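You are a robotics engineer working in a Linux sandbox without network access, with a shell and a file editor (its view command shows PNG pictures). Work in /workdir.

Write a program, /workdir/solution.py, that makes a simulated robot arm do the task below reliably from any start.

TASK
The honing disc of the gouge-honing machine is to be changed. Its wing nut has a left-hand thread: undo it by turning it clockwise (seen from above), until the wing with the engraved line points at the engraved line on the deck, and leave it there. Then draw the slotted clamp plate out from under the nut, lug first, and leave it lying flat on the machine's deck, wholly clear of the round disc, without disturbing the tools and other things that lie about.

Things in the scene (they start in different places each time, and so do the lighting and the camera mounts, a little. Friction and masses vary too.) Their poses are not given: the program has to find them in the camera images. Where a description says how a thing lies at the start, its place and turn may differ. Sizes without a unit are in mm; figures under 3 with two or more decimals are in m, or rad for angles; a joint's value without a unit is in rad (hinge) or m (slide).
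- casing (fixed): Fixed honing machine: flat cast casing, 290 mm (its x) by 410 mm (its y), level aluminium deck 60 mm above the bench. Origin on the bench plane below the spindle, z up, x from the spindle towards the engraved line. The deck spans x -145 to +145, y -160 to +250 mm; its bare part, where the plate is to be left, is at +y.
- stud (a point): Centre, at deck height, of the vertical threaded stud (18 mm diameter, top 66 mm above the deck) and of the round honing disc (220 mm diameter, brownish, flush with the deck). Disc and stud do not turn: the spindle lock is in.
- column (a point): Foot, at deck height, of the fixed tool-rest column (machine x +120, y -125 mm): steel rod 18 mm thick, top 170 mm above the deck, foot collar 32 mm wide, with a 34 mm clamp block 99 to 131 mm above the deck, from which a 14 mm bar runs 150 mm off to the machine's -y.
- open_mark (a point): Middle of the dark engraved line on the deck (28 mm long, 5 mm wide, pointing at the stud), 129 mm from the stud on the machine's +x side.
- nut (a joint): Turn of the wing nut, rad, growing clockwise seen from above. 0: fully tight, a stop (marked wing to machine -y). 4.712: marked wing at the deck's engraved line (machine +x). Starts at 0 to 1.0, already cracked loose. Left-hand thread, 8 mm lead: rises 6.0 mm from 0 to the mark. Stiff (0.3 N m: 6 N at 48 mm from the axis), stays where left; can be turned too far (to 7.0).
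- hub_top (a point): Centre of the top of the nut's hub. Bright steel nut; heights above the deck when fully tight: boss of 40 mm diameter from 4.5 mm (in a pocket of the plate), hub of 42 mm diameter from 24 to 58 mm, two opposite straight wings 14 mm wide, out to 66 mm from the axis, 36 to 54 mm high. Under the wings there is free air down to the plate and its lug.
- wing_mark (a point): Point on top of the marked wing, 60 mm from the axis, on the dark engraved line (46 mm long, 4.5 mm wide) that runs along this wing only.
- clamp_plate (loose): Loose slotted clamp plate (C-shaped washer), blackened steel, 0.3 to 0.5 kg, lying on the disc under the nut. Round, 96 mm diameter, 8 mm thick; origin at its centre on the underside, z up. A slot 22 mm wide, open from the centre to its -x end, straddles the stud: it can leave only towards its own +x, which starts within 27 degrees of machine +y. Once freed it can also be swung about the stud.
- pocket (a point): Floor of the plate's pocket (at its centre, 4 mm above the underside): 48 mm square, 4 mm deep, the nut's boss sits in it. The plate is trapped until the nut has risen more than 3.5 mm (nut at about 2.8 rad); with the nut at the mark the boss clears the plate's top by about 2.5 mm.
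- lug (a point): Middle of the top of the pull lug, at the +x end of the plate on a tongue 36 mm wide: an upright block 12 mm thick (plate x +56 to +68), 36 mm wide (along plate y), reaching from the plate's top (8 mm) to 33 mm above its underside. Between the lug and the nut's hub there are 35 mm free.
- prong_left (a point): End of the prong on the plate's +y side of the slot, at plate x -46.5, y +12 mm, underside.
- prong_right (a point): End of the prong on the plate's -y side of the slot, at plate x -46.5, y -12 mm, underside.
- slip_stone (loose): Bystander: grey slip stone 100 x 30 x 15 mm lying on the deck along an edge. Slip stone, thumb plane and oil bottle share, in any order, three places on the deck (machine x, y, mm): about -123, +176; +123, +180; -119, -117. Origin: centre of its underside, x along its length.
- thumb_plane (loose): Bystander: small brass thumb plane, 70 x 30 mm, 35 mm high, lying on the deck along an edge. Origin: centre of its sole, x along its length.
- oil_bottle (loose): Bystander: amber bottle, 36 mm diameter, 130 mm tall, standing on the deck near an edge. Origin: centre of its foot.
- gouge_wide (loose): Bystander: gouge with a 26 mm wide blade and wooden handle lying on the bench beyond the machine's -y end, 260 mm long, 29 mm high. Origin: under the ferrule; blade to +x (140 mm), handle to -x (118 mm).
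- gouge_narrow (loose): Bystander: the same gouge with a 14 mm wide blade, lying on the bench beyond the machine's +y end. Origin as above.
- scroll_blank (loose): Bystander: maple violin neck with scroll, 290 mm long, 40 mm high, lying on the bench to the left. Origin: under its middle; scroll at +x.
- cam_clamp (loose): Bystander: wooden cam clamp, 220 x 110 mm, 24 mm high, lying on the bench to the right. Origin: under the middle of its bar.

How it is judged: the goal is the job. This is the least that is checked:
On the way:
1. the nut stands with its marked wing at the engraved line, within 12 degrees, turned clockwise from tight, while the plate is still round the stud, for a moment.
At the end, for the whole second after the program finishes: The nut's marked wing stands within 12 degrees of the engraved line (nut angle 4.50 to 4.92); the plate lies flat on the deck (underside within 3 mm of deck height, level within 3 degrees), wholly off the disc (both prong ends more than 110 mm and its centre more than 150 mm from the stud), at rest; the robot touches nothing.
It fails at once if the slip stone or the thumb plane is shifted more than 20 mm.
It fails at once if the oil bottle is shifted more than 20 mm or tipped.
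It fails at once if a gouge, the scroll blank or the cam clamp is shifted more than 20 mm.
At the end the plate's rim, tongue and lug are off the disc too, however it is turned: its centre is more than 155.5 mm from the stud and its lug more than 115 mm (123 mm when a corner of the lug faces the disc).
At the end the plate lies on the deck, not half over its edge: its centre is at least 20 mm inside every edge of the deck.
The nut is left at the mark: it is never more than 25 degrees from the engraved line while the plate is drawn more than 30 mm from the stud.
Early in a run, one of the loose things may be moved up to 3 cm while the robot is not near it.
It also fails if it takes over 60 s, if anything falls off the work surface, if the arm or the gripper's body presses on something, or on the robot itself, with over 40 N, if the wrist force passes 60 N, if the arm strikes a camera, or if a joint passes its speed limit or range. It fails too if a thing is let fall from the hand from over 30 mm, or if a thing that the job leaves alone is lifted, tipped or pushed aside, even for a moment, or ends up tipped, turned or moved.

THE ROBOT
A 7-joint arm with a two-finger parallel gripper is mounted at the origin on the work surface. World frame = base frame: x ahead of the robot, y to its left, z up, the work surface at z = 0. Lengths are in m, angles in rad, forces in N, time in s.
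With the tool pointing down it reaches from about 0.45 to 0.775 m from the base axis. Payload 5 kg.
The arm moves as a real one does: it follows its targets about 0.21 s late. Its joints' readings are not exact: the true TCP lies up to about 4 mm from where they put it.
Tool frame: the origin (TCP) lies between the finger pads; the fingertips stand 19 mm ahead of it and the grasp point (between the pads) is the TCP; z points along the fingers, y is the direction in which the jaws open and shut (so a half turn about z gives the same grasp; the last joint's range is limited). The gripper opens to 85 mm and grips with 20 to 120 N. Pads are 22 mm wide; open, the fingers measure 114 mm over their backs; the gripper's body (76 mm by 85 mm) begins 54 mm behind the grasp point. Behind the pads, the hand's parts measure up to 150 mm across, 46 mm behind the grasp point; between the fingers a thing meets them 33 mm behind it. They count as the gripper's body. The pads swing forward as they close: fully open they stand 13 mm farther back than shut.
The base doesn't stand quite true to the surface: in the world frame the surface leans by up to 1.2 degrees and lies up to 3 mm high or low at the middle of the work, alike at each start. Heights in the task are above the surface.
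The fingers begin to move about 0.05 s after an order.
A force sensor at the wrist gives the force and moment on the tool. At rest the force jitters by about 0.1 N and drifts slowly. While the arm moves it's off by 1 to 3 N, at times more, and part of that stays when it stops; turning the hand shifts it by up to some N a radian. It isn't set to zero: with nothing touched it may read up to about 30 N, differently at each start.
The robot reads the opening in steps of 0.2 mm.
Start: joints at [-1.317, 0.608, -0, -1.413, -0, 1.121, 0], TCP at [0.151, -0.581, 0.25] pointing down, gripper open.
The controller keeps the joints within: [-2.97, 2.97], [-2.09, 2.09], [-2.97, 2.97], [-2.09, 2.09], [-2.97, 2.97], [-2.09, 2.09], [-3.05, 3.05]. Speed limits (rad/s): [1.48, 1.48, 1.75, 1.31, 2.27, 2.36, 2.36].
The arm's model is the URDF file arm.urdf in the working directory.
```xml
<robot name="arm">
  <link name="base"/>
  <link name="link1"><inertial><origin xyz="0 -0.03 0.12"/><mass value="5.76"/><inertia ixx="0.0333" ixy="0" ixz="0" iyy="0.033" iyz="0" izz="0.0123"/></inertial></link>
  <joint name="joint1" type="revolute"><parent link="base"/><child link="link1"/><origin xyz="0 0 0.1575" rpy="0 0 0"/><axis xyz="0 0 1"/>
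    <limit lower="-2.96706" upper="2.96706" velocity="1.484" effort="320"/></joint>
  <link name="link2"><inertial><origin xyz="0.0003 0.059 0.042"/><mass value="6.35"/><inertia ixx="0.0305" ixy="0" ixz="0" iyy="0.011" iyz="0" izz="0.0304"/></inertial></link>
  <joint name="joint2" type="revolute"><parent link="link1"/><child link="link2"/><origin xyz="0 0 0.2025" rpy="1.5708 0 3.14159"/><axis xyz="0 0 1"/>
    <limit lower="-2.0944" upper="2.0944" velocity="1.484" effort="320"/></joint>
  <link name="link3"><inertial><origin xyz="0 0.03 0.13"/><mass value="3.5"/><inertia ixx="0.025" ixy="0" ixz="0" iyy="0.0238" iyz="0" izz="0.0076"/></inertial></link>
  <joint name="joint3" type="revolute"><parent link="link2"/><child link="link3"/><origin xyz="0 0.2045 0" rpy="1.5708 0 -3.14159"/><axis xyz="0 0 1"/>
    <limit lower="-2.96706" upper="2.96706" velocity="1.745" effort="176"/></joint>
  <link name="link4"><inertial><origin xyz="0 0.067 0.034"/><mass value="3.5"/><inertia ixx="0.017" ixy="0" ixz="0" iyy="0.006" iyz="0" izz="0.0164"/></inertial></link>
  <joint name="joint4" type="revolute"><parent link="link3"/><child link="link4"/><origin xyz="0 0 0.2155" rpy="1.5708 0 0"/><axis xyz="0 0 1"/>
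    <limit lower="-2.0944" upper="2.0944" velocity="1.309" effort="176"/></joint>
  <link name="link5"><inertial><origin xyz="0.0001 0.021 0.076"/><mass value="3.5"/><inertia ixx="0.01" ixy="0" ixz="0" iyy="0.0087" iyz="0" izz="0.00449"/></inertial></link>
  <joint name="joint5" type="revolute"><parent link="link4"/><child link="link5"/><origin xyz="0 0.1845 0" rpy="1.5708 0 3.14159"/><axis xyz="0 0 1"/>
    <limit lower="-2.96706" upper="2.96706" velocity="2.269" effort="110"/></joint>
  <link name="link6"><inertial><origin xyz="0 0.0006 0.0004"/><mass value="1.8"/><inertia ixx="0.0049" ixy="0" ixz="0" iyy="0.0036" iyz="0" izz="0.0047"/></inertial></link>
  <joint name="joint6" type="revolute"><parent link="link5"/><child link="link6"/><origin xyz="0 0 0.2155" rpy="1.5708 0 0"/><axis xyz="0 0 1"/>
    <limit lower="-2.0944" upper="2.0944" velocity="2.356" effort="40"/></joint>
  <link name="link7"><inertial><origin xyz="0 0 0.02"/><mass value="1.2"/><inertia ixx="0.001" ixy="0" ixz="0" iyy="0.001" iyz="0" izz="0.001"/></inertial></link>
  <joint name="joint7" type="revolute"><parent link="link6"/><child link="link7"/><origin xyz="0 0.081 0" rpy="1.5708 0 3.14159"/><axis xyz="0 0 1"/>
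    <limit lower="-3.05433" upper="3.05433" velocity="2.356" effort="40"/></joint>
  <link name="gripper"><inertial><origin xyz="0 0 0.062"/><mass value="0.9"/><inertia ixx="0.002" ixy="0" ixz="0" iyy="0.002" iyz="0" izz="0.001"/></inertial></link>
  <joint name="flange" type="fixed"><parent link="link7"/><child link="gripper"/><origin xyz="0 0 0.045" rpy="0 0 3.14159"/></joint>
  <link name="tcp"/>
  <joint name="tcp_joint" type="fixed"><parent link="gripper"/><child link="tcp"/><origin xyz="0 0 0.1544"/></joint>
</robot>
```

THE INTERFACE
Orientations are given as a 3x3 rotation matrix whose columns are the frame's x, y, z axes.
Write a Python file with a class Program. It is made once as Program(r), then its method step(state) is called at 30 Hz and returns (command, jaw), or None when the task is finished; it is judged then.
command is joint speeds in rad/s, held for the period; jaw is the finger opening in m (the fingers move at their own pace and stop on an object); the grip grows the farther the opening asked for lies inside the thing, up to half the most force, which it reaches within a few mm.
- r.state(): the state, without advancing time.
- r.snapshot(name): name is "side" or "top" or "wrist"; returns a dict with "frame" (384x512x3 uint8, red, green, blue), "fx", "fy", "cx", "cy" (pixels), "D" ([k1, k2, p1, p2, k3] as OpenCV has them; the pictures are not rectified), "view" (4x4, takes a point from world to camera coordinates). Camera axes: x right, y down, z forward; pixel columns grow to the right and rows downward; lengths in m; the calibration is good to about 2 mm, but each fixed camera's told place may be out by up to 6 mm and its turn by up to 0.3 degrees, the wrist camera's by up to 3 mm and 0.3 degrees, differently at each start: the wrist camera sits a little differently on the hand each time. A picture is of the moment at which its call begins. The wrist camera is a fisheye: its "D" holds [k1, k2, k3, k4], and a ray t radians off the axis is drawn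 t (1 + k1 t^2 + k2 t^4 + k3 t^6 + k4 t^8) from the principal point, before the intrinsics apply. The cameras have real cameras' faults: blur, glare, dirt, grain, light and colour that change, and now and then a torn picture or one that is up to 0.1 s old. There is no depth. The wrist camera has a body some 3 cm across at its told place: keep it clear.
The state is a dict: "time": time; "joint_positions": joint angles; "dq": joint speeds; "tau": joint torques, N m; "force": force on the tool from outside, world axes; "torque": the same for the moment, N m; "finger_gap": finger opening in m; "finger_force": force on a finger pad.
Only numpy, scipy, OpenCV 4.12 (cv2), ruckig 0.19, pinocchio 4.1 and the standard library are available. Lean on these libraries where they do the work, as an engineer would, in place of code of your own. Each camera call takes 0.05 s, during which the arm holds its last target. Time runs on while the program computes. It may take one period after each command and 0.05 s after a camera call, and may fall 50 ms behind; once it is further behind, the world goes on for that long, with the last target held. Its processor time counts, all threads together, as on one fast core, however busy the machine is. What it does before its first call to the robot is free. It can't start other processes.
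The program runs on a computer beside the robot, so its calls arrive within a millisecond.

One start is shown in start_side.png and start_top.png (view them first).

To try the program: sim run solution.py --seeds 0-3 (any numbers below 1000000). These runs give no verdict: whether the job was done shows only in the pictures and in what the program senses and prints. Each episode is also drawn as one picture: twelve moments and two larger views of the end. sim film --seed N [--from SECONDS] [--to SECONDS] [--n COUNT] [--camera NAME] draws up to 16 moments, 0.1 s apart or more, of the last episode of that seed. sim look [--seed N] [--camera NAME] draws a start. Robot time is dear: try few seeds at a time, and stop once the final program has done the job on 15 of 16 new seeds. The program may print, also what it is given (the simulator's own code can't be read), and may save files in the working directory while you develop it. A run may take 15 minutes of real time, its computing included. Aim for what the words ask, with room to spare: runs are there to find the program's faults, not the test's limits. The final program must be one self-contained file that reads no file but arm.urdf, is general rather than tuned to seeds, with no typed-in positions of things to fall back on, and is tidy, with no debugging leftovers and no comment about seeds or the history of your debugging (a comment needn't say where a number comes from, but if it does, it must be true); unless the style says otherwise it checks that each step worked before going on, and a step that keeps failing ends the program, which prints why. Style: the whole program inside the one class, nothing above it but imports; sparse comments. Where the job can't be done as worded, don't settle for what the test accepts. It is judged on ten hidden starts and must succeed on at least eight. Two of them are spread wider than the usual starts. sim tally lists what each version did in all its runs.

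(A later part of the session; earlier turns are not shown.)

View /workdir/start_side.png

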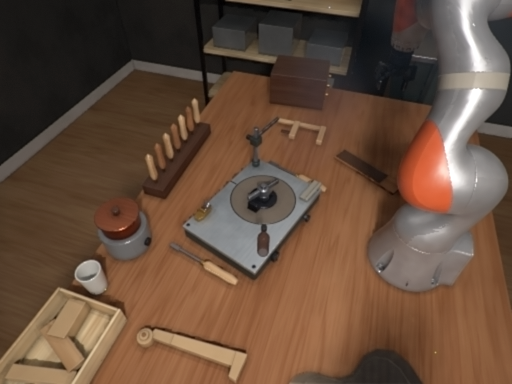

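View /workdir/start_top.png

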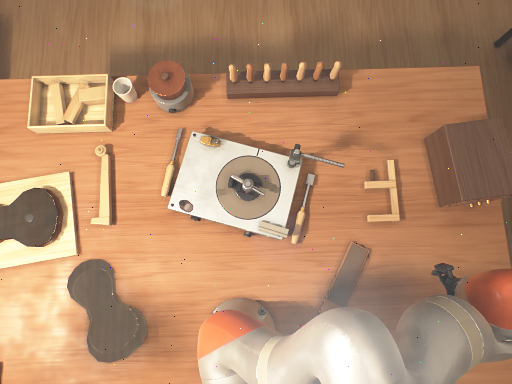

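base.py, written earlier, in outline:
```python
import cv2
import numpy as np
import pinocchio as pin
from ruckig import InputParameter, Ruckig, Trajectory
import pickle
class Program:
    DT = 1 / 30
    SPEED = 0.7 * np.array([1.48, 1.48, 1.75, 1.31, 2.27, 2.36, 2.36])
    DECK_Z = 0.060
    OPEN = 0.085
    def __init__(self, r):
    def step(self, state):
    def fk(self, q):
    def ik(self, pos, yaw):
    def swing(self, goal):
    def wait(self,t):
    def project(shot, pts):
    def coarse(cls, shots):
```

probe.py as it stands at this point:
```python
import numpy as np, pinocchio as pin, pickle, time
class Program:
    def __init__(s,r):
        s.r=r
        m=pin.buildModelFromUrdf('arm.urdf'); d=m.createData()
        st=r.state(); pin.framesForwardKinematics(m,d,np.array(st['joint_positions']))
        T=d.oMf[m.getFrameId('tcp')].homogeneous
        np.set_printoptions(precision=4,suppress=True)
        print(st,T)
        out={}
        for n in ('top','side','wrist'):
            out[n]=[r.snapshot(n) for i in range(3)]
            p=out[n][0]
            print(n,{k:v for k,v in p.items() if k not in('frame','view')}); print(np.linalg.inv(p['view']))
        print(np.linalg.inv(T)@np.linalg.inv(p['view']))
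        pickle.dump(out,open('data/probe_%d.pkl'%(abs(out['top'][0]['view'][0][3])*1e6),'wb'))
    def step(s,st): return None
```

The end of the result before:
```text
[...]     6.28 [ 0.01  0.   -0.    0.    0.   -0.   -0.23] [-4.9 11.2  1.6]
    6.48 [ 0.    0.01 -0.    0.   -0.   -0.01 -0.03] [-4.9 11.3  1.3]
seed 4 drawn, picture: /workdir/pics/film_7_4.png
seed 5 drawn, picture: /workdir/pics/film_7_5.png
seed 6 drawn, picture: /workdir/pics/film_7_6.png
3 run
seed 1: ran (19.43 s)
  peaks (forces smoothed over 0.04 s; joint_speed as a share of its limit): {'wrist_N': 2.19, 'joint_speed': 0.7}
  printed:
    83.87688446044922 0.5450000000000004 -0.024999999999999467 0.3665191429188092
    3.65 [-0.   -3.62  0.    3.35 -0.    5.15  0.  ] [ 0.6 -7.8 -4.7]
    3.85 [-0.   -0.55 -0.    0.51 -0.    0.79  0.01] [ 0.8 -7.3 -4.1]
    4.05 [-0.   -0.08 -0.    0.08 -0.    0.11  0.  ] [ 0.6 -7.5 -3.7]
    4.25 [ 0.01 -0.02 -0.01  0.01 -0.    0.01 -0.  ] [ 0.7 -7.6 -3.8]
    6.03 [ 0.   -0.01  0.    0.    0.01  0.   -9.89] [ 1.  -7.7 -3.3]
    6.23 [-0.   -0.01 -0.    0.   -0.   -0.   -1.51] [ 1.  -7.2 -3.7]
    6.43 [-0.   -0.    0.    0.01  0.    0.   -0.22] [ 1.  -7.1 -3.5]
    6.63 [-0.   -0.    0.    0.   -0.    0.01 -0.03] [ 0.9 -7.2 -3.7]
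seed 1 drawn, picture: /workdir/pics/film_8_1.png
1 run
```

```bash
cd /workdir; python3 -c "
from base import *
import glob
rows=[];r2=[]
for f in sorted(glob.glob('data/s_*')):
    d=pickle.load(open(f,'rb'))
    rows.append(np.hstack([s['frame'] for s in d['shots'][:4]]))
    r2.append(np.hstack([cv2.resize(s['frame'][120:290,165:335],None,fx=3,fy=3,interpolation=cv2.INTER_CUBIC) for s in d['shots'][:4]]))
cv2.imwrite('m.png',np.vstack(rows)[...,::-1]);cv2.imwrite('m2.png',np.vstack(r2)[...,::-1])"
```

View /workdir/m.png

View /workdir/m2.png

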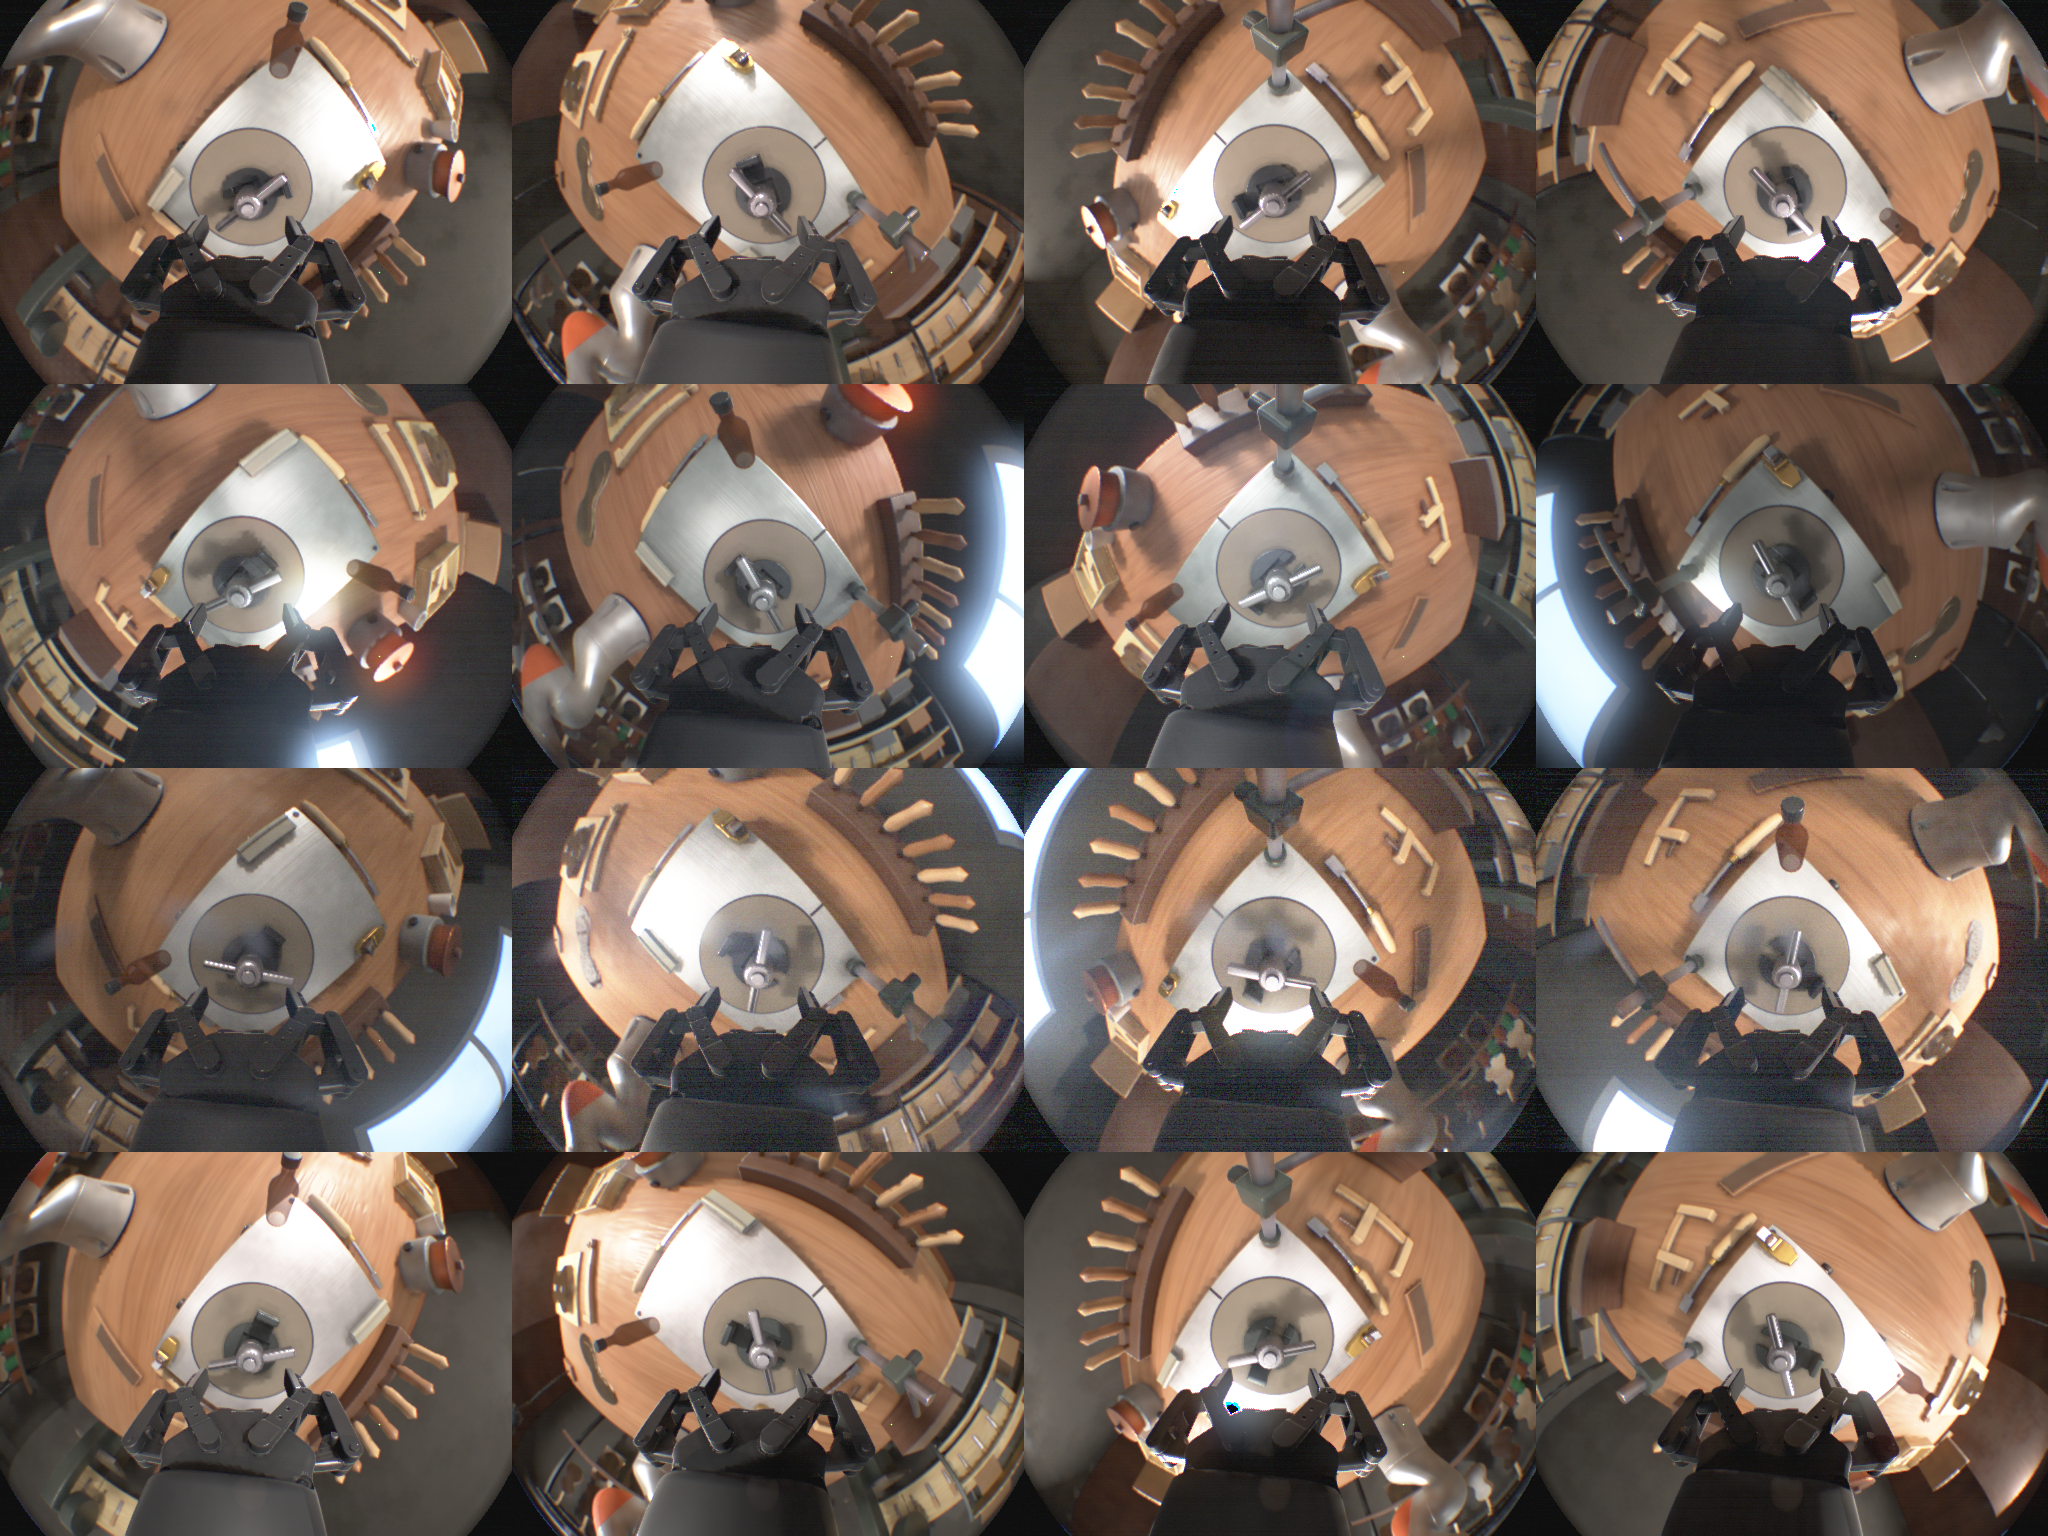

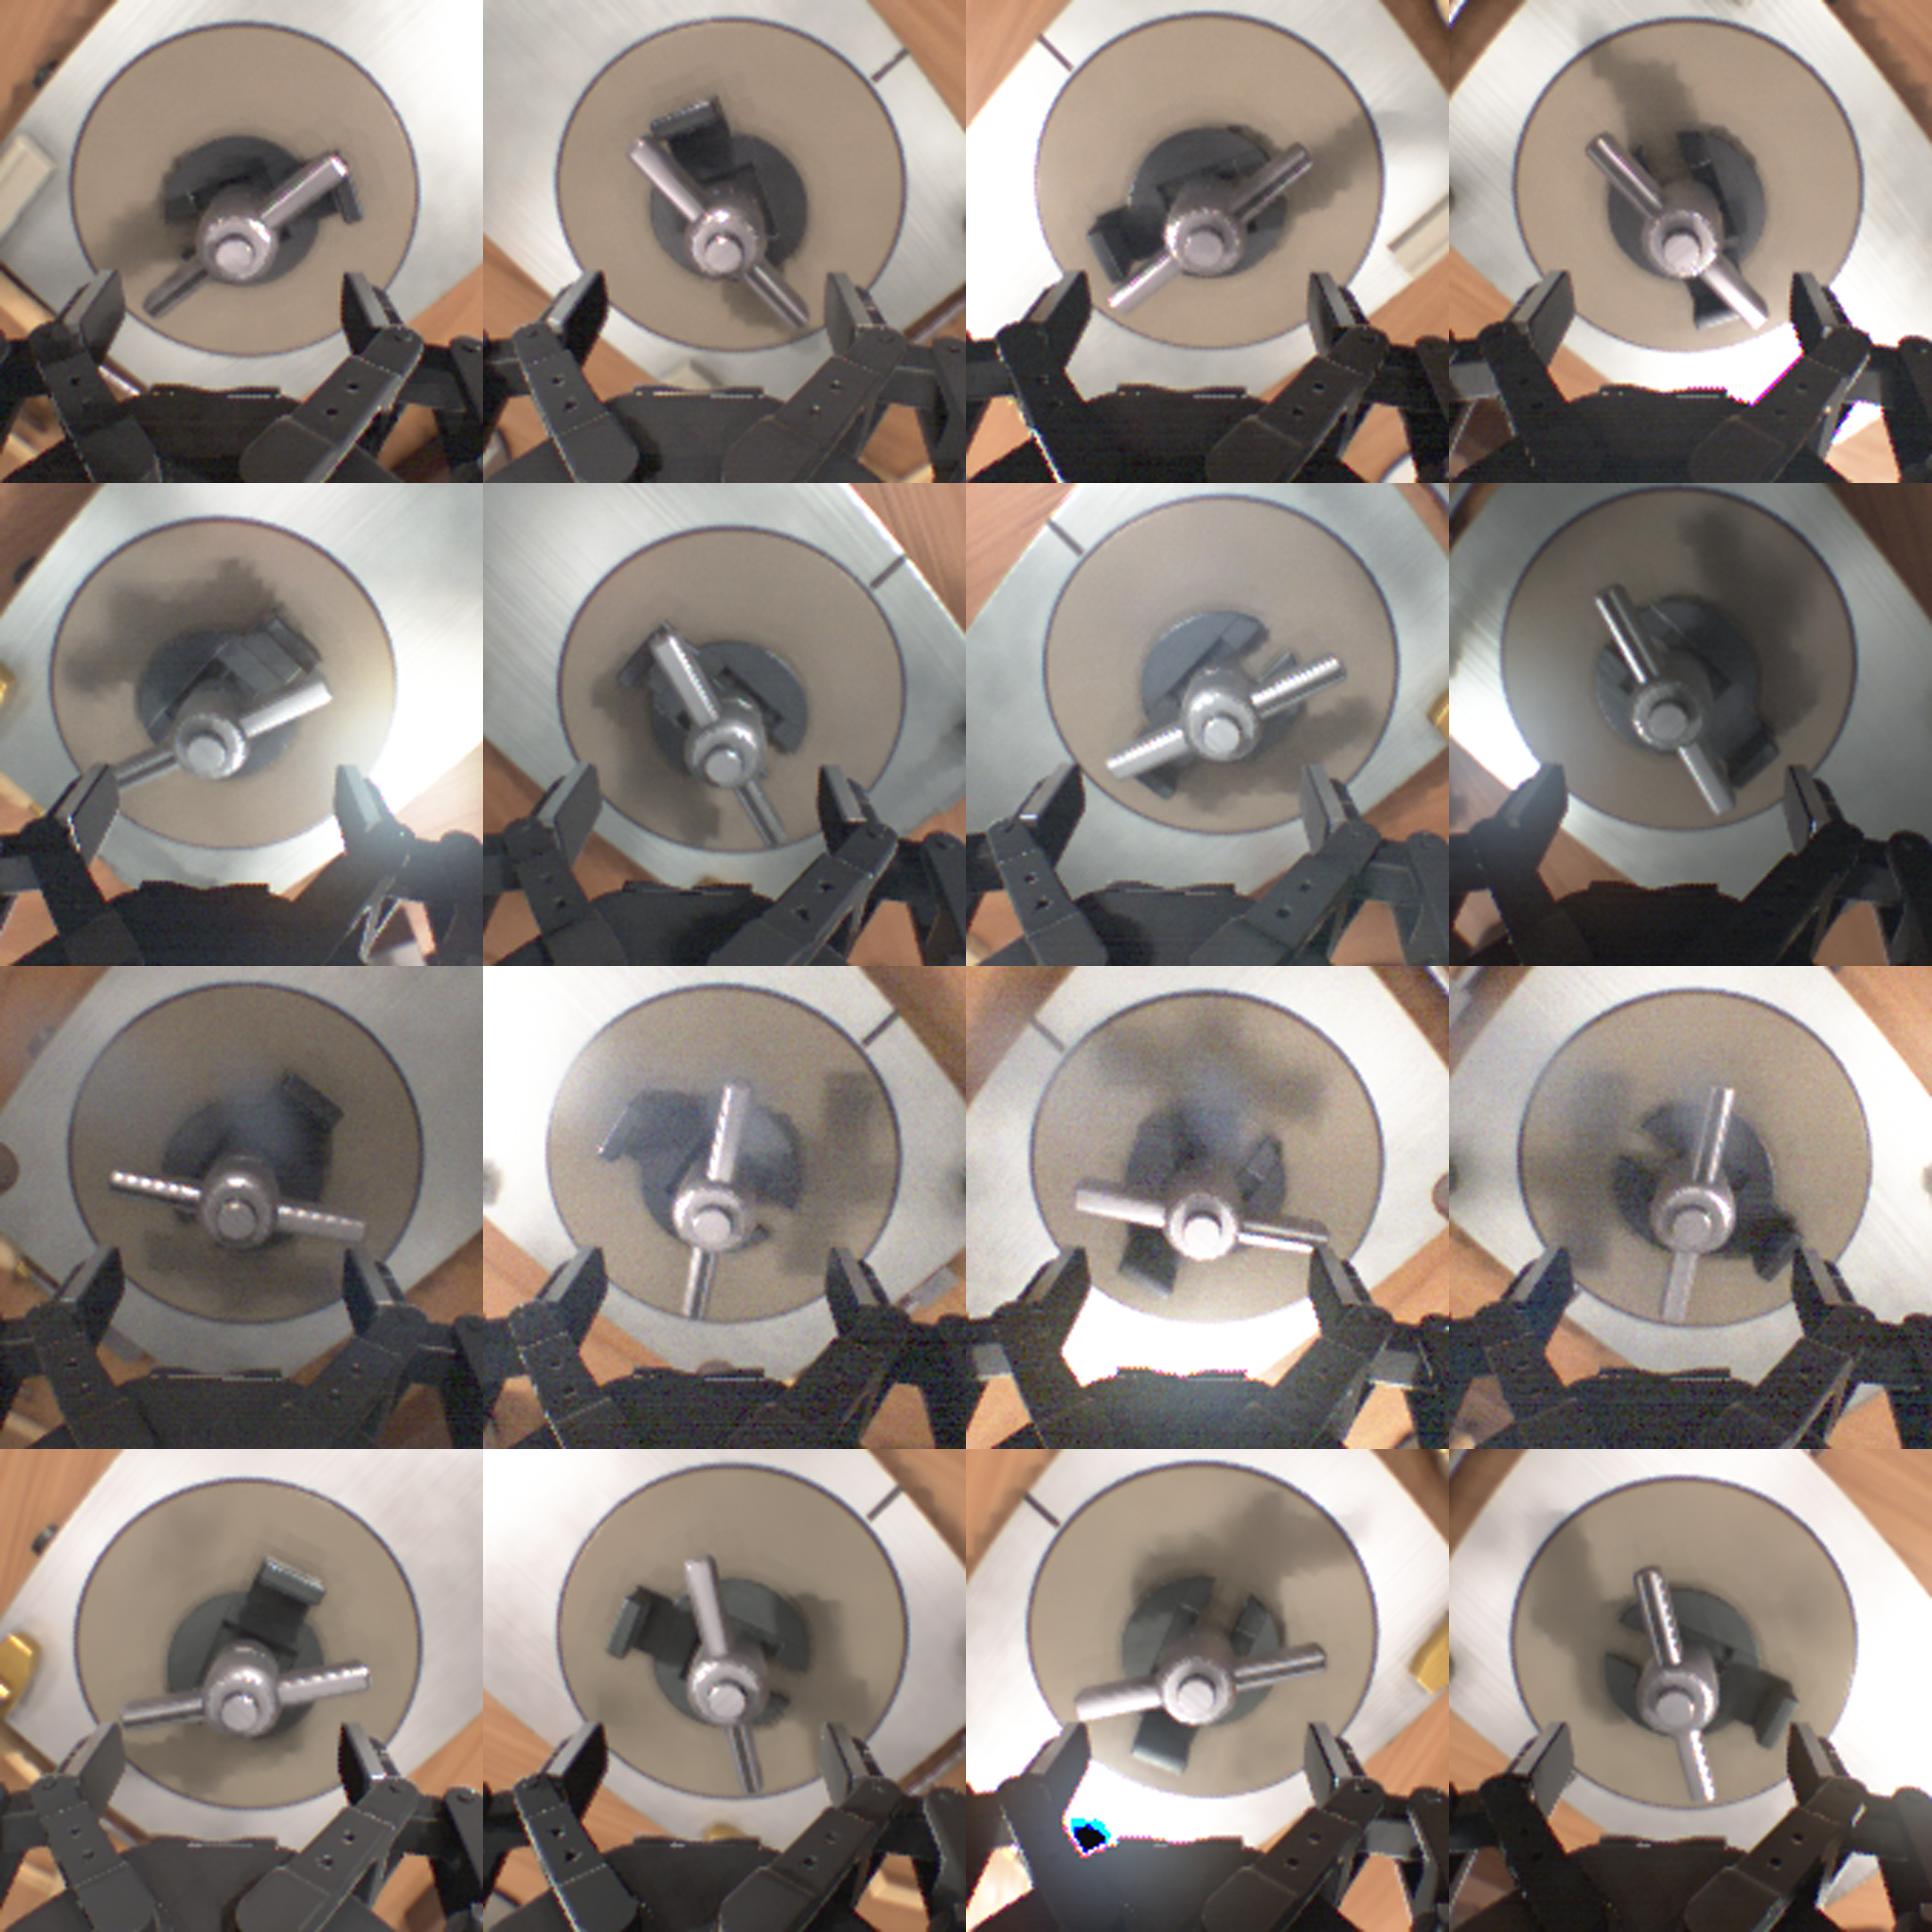

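```bash
cd /workdir; cat > vis.py <<'E'
from base import *
import base, glob, time
from scipy.optimize import least_squares
class V(base.Program):
    HAND = np.array([[105,384],[105,285],[140,232],[178,226],[198,208],[215,212],[213,250],[278,250],[276,212],[294,208],[312,228],[345,234],[378,295],[378,384]])
    def __init__(self):
        self.mount=np.eye(4)
    def prep(self,shot):
        image=np.log(cv2.GaussianBlur(shot['frame'].astype(np.float32),(0,0),0.6)+12)
        hand=cv2.fillPoly(np.zeros(image.shape[:2],np.uint8),[self.HAND],1)
        image[hand>0]=np.nan
        shot['image']=image
        return shot
    @staticmethod
    def rigid(v): return pin.SE3(pin.exp3(np.array(v[3:])),np.array(v[:3])).homogeneous
    def pix(self,shot,pts,machine=None,mount=None):
        return self.project(dict(shot,view=(self.mount if mount is None else mount)@shot['view']@(self.machine if machine is None else machine)),pts)
    def sample(self,shot,pts):
        uv=self.pix(shot,pts).astype(np.float32)
        return cv2.remap(shot['image'],uv,None,cv2.INTER_LINEAR,borderValue=(np.nan,)*3)
    @staticmethod
    def edge(a,b,n,low=0,high=0):
        a,b=np.array(a),np.array(b); d=(b-a)/np.linalg.norm(b-a)
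        return np.c_[np.linspace(a,b,n)/1e3,np.tile([d[1],-d[0],low/1e3,high/1e3],(n,1))]
    @staticmethod
    def arc(r,a,b,n,low=0,high=0):
        t=np.radians(np.linspace(a,b,n)); u=np.c_[np.cos(t),np.sin(t)]
        return np.c_[u*r/1e3,u,np.tile([low/1e3,high/1e3],(n,1))]
    def fit(self,shots):
        parts=[self.arc(111.5,0,356,90),np.vstack([self.edge((145,235),(145,-145),30),self.edge((-145,-145),(-145,235),30),self.edge((130,-160),(-130,-160),20),self.edge((-130,250),(130,250),20)]),
           np.vstack([self.edge((119,-2.5),(139,-2.5),6),self.edge((139,2.5),(119,2.5),6)])]
        kind=np.repeat(range(3),[len(p) for p in parts]); o=np.vstack(parts)
        P=np.c_[o[:,:2],np.zeros(len(o))]; N=np.c_[o[:,2:4],np.zeros(len(o))]
        start=self.machine.copy(); x=np.zeros(15)
        spread=np.array([.03,.03,.004,.015,.015,.1]+[.002]*3+[.004]*3+[.001]*3)
        for reach in (.020,.008,.004):
            steps=np.arange(-reach,reach+1e-6,.0005); found=[]
            for s in shots:
                b=np.exp(self.sample(s,P[:,None]+steps[:,None]*N[:,None])[...,2])
                rise=b[:,4:]-b[:,:-4]; ok=np.isfinite(rise).all(1); rise=np.nan_to_num(rise)
                ok&=rise.max(1)>8
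                found.append((ok,self.pix(s,(P+steps[2+rise.argmax(1)][:,None]*N)[ok])))
            normals=[]
            for s,(ok,uv) in zip(shots,found):
                t=self.pix(s,P[ok]+1e-4*np.cross(N[ok],[0,0,1]))-self.pix(s,P[ok]); normals.append(t[:,::-1]*[1,-1]/np.linalg.norm(t,axis=1)[:,None])
            def res(x):
                M=start@self.rigid(x[:6]); C=self.rigid(x[6:12]); Q=P+N*x[12+kind][:,None]
                return np.concatenate([((self.pix(s,Q[ok],M,C)-uv)*n).sum(1) for s,(ok,uv),n in zip(shots,found,normals)])
            for _ in range(3):
                w=1/np.sqrt(1+(res(x)/(reach*130))**2)
                x=least_squares(lambda x:np.r_[w*res(x),x/spread],x,x_scale=spread,max_nfev=2).x
            self.machine=start@self.rigid(x[:6]); self.mount=self.rigid(x[6:12])
        r=res(x)
        print(np.round(x*1e3,1),len(r),(abs(r)<1).mean().round(2),np.median(abs(r)).round(2))
if __name__=='__main__':
  np.set_printoptions(suppress=True,linewidth=200)
  rows=[]
  for f in sorted(glob.glob('data/s_*')):
    d=pickle.load(open(f,'rb')); print(f)
    for sub in ([4,5,6],[0,1,2],[0,1,2,3],range(7)):
        v=V(); x,y,yaw=d['coarse']; v.machine=v.rigid([x,y,.06,0,0,yaw]); sh=[v.prep(d['shots'][i]) for i in sub]
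        t=time.process_time(); v.fit(sh)
    print(time.process_time()-t)
    g=np.arange(-.125,.125,.0005); X,Y=np.meshgrid(g,-g); row=[]
    for z in (0.004,.033,.055):
        im=np.nanmean([v.sample(s,np.dstack([X,Y,X*0+z])) for s in sh],0)
        im=np.nan_to_num(np.exp(im)-12).clip(0,255).astype(np.uint8)
        for r in {0.004:(48,110),.033:(56,68),.055:(21,66)}[z]: cv2.circle(im,(250,250),2*r,(0,255,0),1)
        row.append(im)
    rows.append(np.hstack(row))
  cv2.imwrite('m.png',np.vstack(rows)[...,::-1])
E
OMP_NUM_THREADS=1 python3 vis.py
```

View /workdir/m.png

```text
data/s_15904.pkl
[  1.9  -2.   -2.3   4.2 -14.5 -27.7  -0.1  -1.1   0.2   0.4   0.8   0.4   1.9   2.   -0. ] 423 0.97 0.22
[  1.7  -2.1  -2.5   5.3 -16.5 -28.4  -0.3  -1.4   0.2  -0.9   1.4   0.7   2.    1.9  -0.2] 414 0.97 0.2
[  1.7  -2.   -2.5   4.9 -16.2 -28.2  -0.1  -1.3   0.2  -0.5   1.1   0.5   2.    2.   -0.2] 537 0.96 0.2
[  1.7  -2.   -2.3   4.  -15.7 -28.   -0.2  -1.3   0.2  -0.4   1.3   0.6   1.9   2.1  -0.1] 961 0.97 0.21
0.10004405799999994
data/s_31962.pkl
[ -3.6 -12.1  -0.9  -4.7 -12.5 -14.7  -1.9   1.4   0.7  -4.1  -3.   -0.4   2.2   1.2  -0. ] 384 0.95 0.22
[ -3.7 -12.2  -1.3  -8.1 -16.1 -14.7  -2.2   1.4   0.8  -4.5  -2.8  -0.2   2.4   1.    0.1] 375 0.96 0.19
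[ -3.7 -12.3  -1.6  -5.6 -15.7 -14.2  -2.2   1.5   0.9  -4.4  -2.4  -0.1   2.5   0.9   0. ] 501 0.96 0.15
[ -3.7 -12.3  -2.   -4.3 -14.9 -13.8  -2.1   1.5   1.   -4.8  -3.   -0.3   2.7   0.6  -0. ] 890 0.95 0.11
0.09130839499999999
data/s_82856.pkl
[ -0.7   2.3   0.4   2.4 -10.7  -4.2   0.4   1.    0.2  -1.3  -1.5  -0.7   2.1   1.8   0.2] 412 0.98 0.18
[ -0.8   2.5   0.4  -0.6 -13.9  -6.3   0.4   1.1   0.2  -1.3  -1.7  -0.8   2.2   1.8   0.1] 404 0.95 0.23
[ -0.9   2.5   0.    1.2 -15.4  -4.7   0.4   0.9   0.3  -2.2  -1.2  -0.6   2.3   1.5   0.1] 531 0.95 0.21
[ -0.8   2.4   0.    2.5 -14.   -4.4   0.6   0.9   0.3  -2.2  -2.   -0.9   2.4   1.5   0.2] 938 0.96 0.2
0.09425273600000006
data/s_89568.pkl
[  6.   -1.1  -1.6   9.  -10.9  22.2  -0.1   0.2   0.5  -1.   -2.2  -0.7   1.3   2.3   0. ] 422 0.96 0.19
[  5.8  -1.   -2.    6.7 -13.5  19.9  -0.5   0.3   0.6  -0.9  -1.2  -0.3   1.6   2.2  -0.1] 419 0.94 0.21
[  5.8  -1.1  -2.2   8.4 -14.6  21.1  -0.6   0.1   0.6  -1.9  -0.9  -0.1   1.7   2.2  -0.1] 551 0.95 0.19
[  5.7  -1.1  -1.5   9.4 -14.8  21.6  -0.3  -0.2   0.3  -2.2  -1.7  -0.5   1.3   2.5  -0. ] 970 0.96 0.13
0.09322619599999982
```

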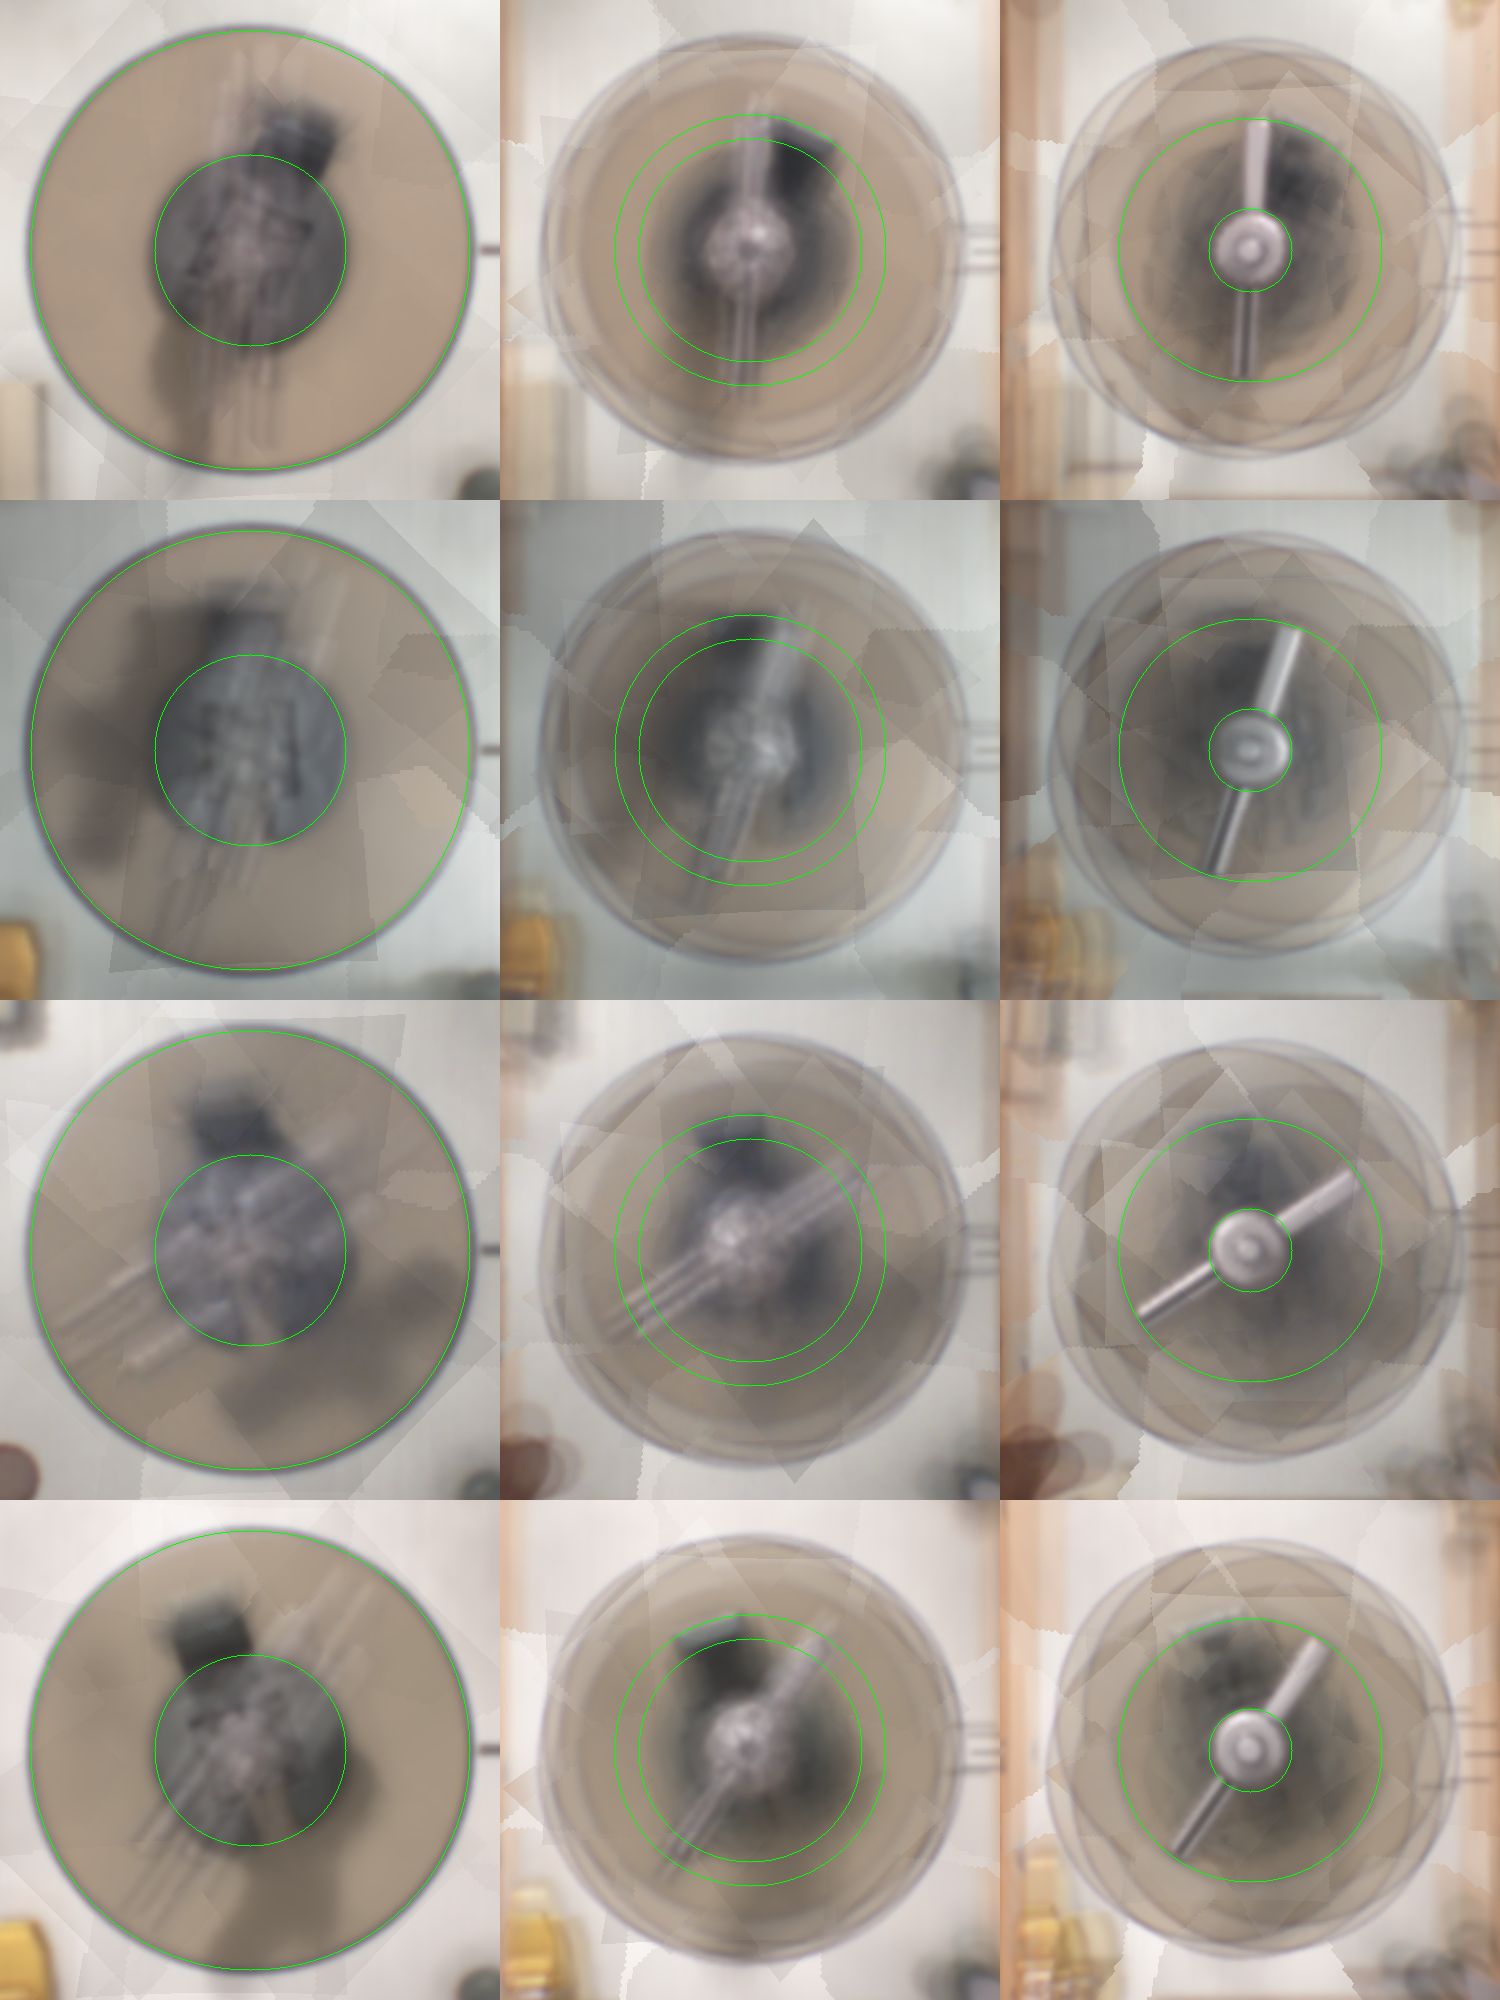

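```bash
cd /workdir; cat > probe.py <<'E'
import pickle
class Program:
    def __init__(s,r):
        out={'top':[r.snapshot('top') for i in range(3)]}
        pickle.dump(out,open('data/probe_%d.pkl'%(abs(out['top'][0]['view'][0][3])*1e6),'wb'))
        print(int(abs(out['top'][0]['view'][0][3])*1e6))
    def step(s,st): return None
E
sim run probe.py --seeds 7-26 | grep -E '^seed.*ran|^    [0-9]' | paste - - | awk '{print $2,$NF}' | tr '\n' ' '; python3 -c "
from base import *
import glob,time
ims=[]
for f in sorted(glob.glob('data/probe*')):
    t=pickle.load(open(f,'rb'))['top']; s,x,y,a=Program.coarse(t)
    d=np.linspace(.06,.237,20)
    print(f,round(s),np.round([x,y,np.degrees(a),np.hypot(x,y),np.hypot(x-d*np.sin(a),y+d*np.cos(a)).min()],3))
    U,W=np.meshgrid(np.arange(-.17,.17,.0012),-np.arange(-.27,.18,.0012))
    uv=Program.project(t[0],np.dstack([x+U*np.cos(a)-W*np.sin(a),y+U*np.sin(a)+W*np.cos(a),U*0+.06])).astype('f')
    ims.append(cv2.remap(t[0]['frame'],uv,None,1))
cv2.imwrite('m.png',np.vstack([np.hstack(ims[i:i+6]) for i in range(0,24,6)])[...,::-1])
"
```

View /workdir/m.png

```text
7: 94447 8: 30967 9: 37311 10: 83833 11: 72240 12: 27910 13: 48950 14: 75271 15: 59268 16: 93954 17: 46108 18: 55505 19: 53753 20: 79472 21: 13768 22: 72995 23: 72195 24: 42821 25: 64241 26: 60126 data/probe_13768.pkl 74 [  0.505   0.05  -18.      0.507   0.534]
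data/probe_20010.pkl 80 [0.535 0.045 0.    0.537 0.545]
data/probe_27910.pkl 112 [  0.495  -0.055 -15.      0.498   0.511]
data/probe_30967.pkl 72 [ 0.515  0.025 12.     0.516  0.509]
data/probe_31962.pkl 84 [ 0.545 -0.025 21.     0.546  0.5  ]
data/probe_37311.pkl 83 [ 0.505 -0.11  12.     0.517  0.471]
data/probe_42821.pkl 83 [ 0.465 -0.025  0.     0.466  0.466]
data/probe_46108.pkl 98 [ 0.535 -0.025 18.     0.536  0.501]
data/probe_48950.pkl 66 [ 0.535 -0.115  0.     0.547  0.535]
data/probe_53753.pkl 94 [ 0.535 -0.02   9.     0.535  0.525]
data/probe_53928.pkl 89 [ 0.51  -0.085  3.     0.517  0.505]
data/probe_55505.pkl 89 [  0.48   -0.14  -21.      0.5     0.508]
data/probe_59268.pkl 101 [0.52  0.12  0.    0.534 0.55 ]
data/probe_60126.pkl 77 [ 0.45  -0.245  9.     0.512  0.413]
data/probe_64241.pkl 87 [ 0.5   -0.115 -6.     0.513  0.509]
data/probe_72195.pkl 110 [  0.475   0.055 -18.      0.478   0.506]
data/probe_72240.pkl 56 [ 0.53  -0.01  -3.     0.53   0.535]
data/probe_72995.pkl 85 [ 0.54  -0.07   6.     0.545  0.53 ]
data/probe_75271.pkl 71 [ 0.495 -0.19  18.     0.53   0.423]
data/probe_79472.pkl 96 [ 0.48  -0.13   6.     0.497  0.464]
data/probe_83833.pkl 96 [  0.525   0.015 -15.      0.525   0.545]
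data/probe_89568.pkl 79 [  0.54   -0.16  -21.      0.563   0.571]
data/probe_93954.pkl 100 [ 0.56  -0.045 -6.     0.562  0.566]
data/probe_94447.pkl 95 [  0.525   0.03  -12.      0.526   0.545]
```

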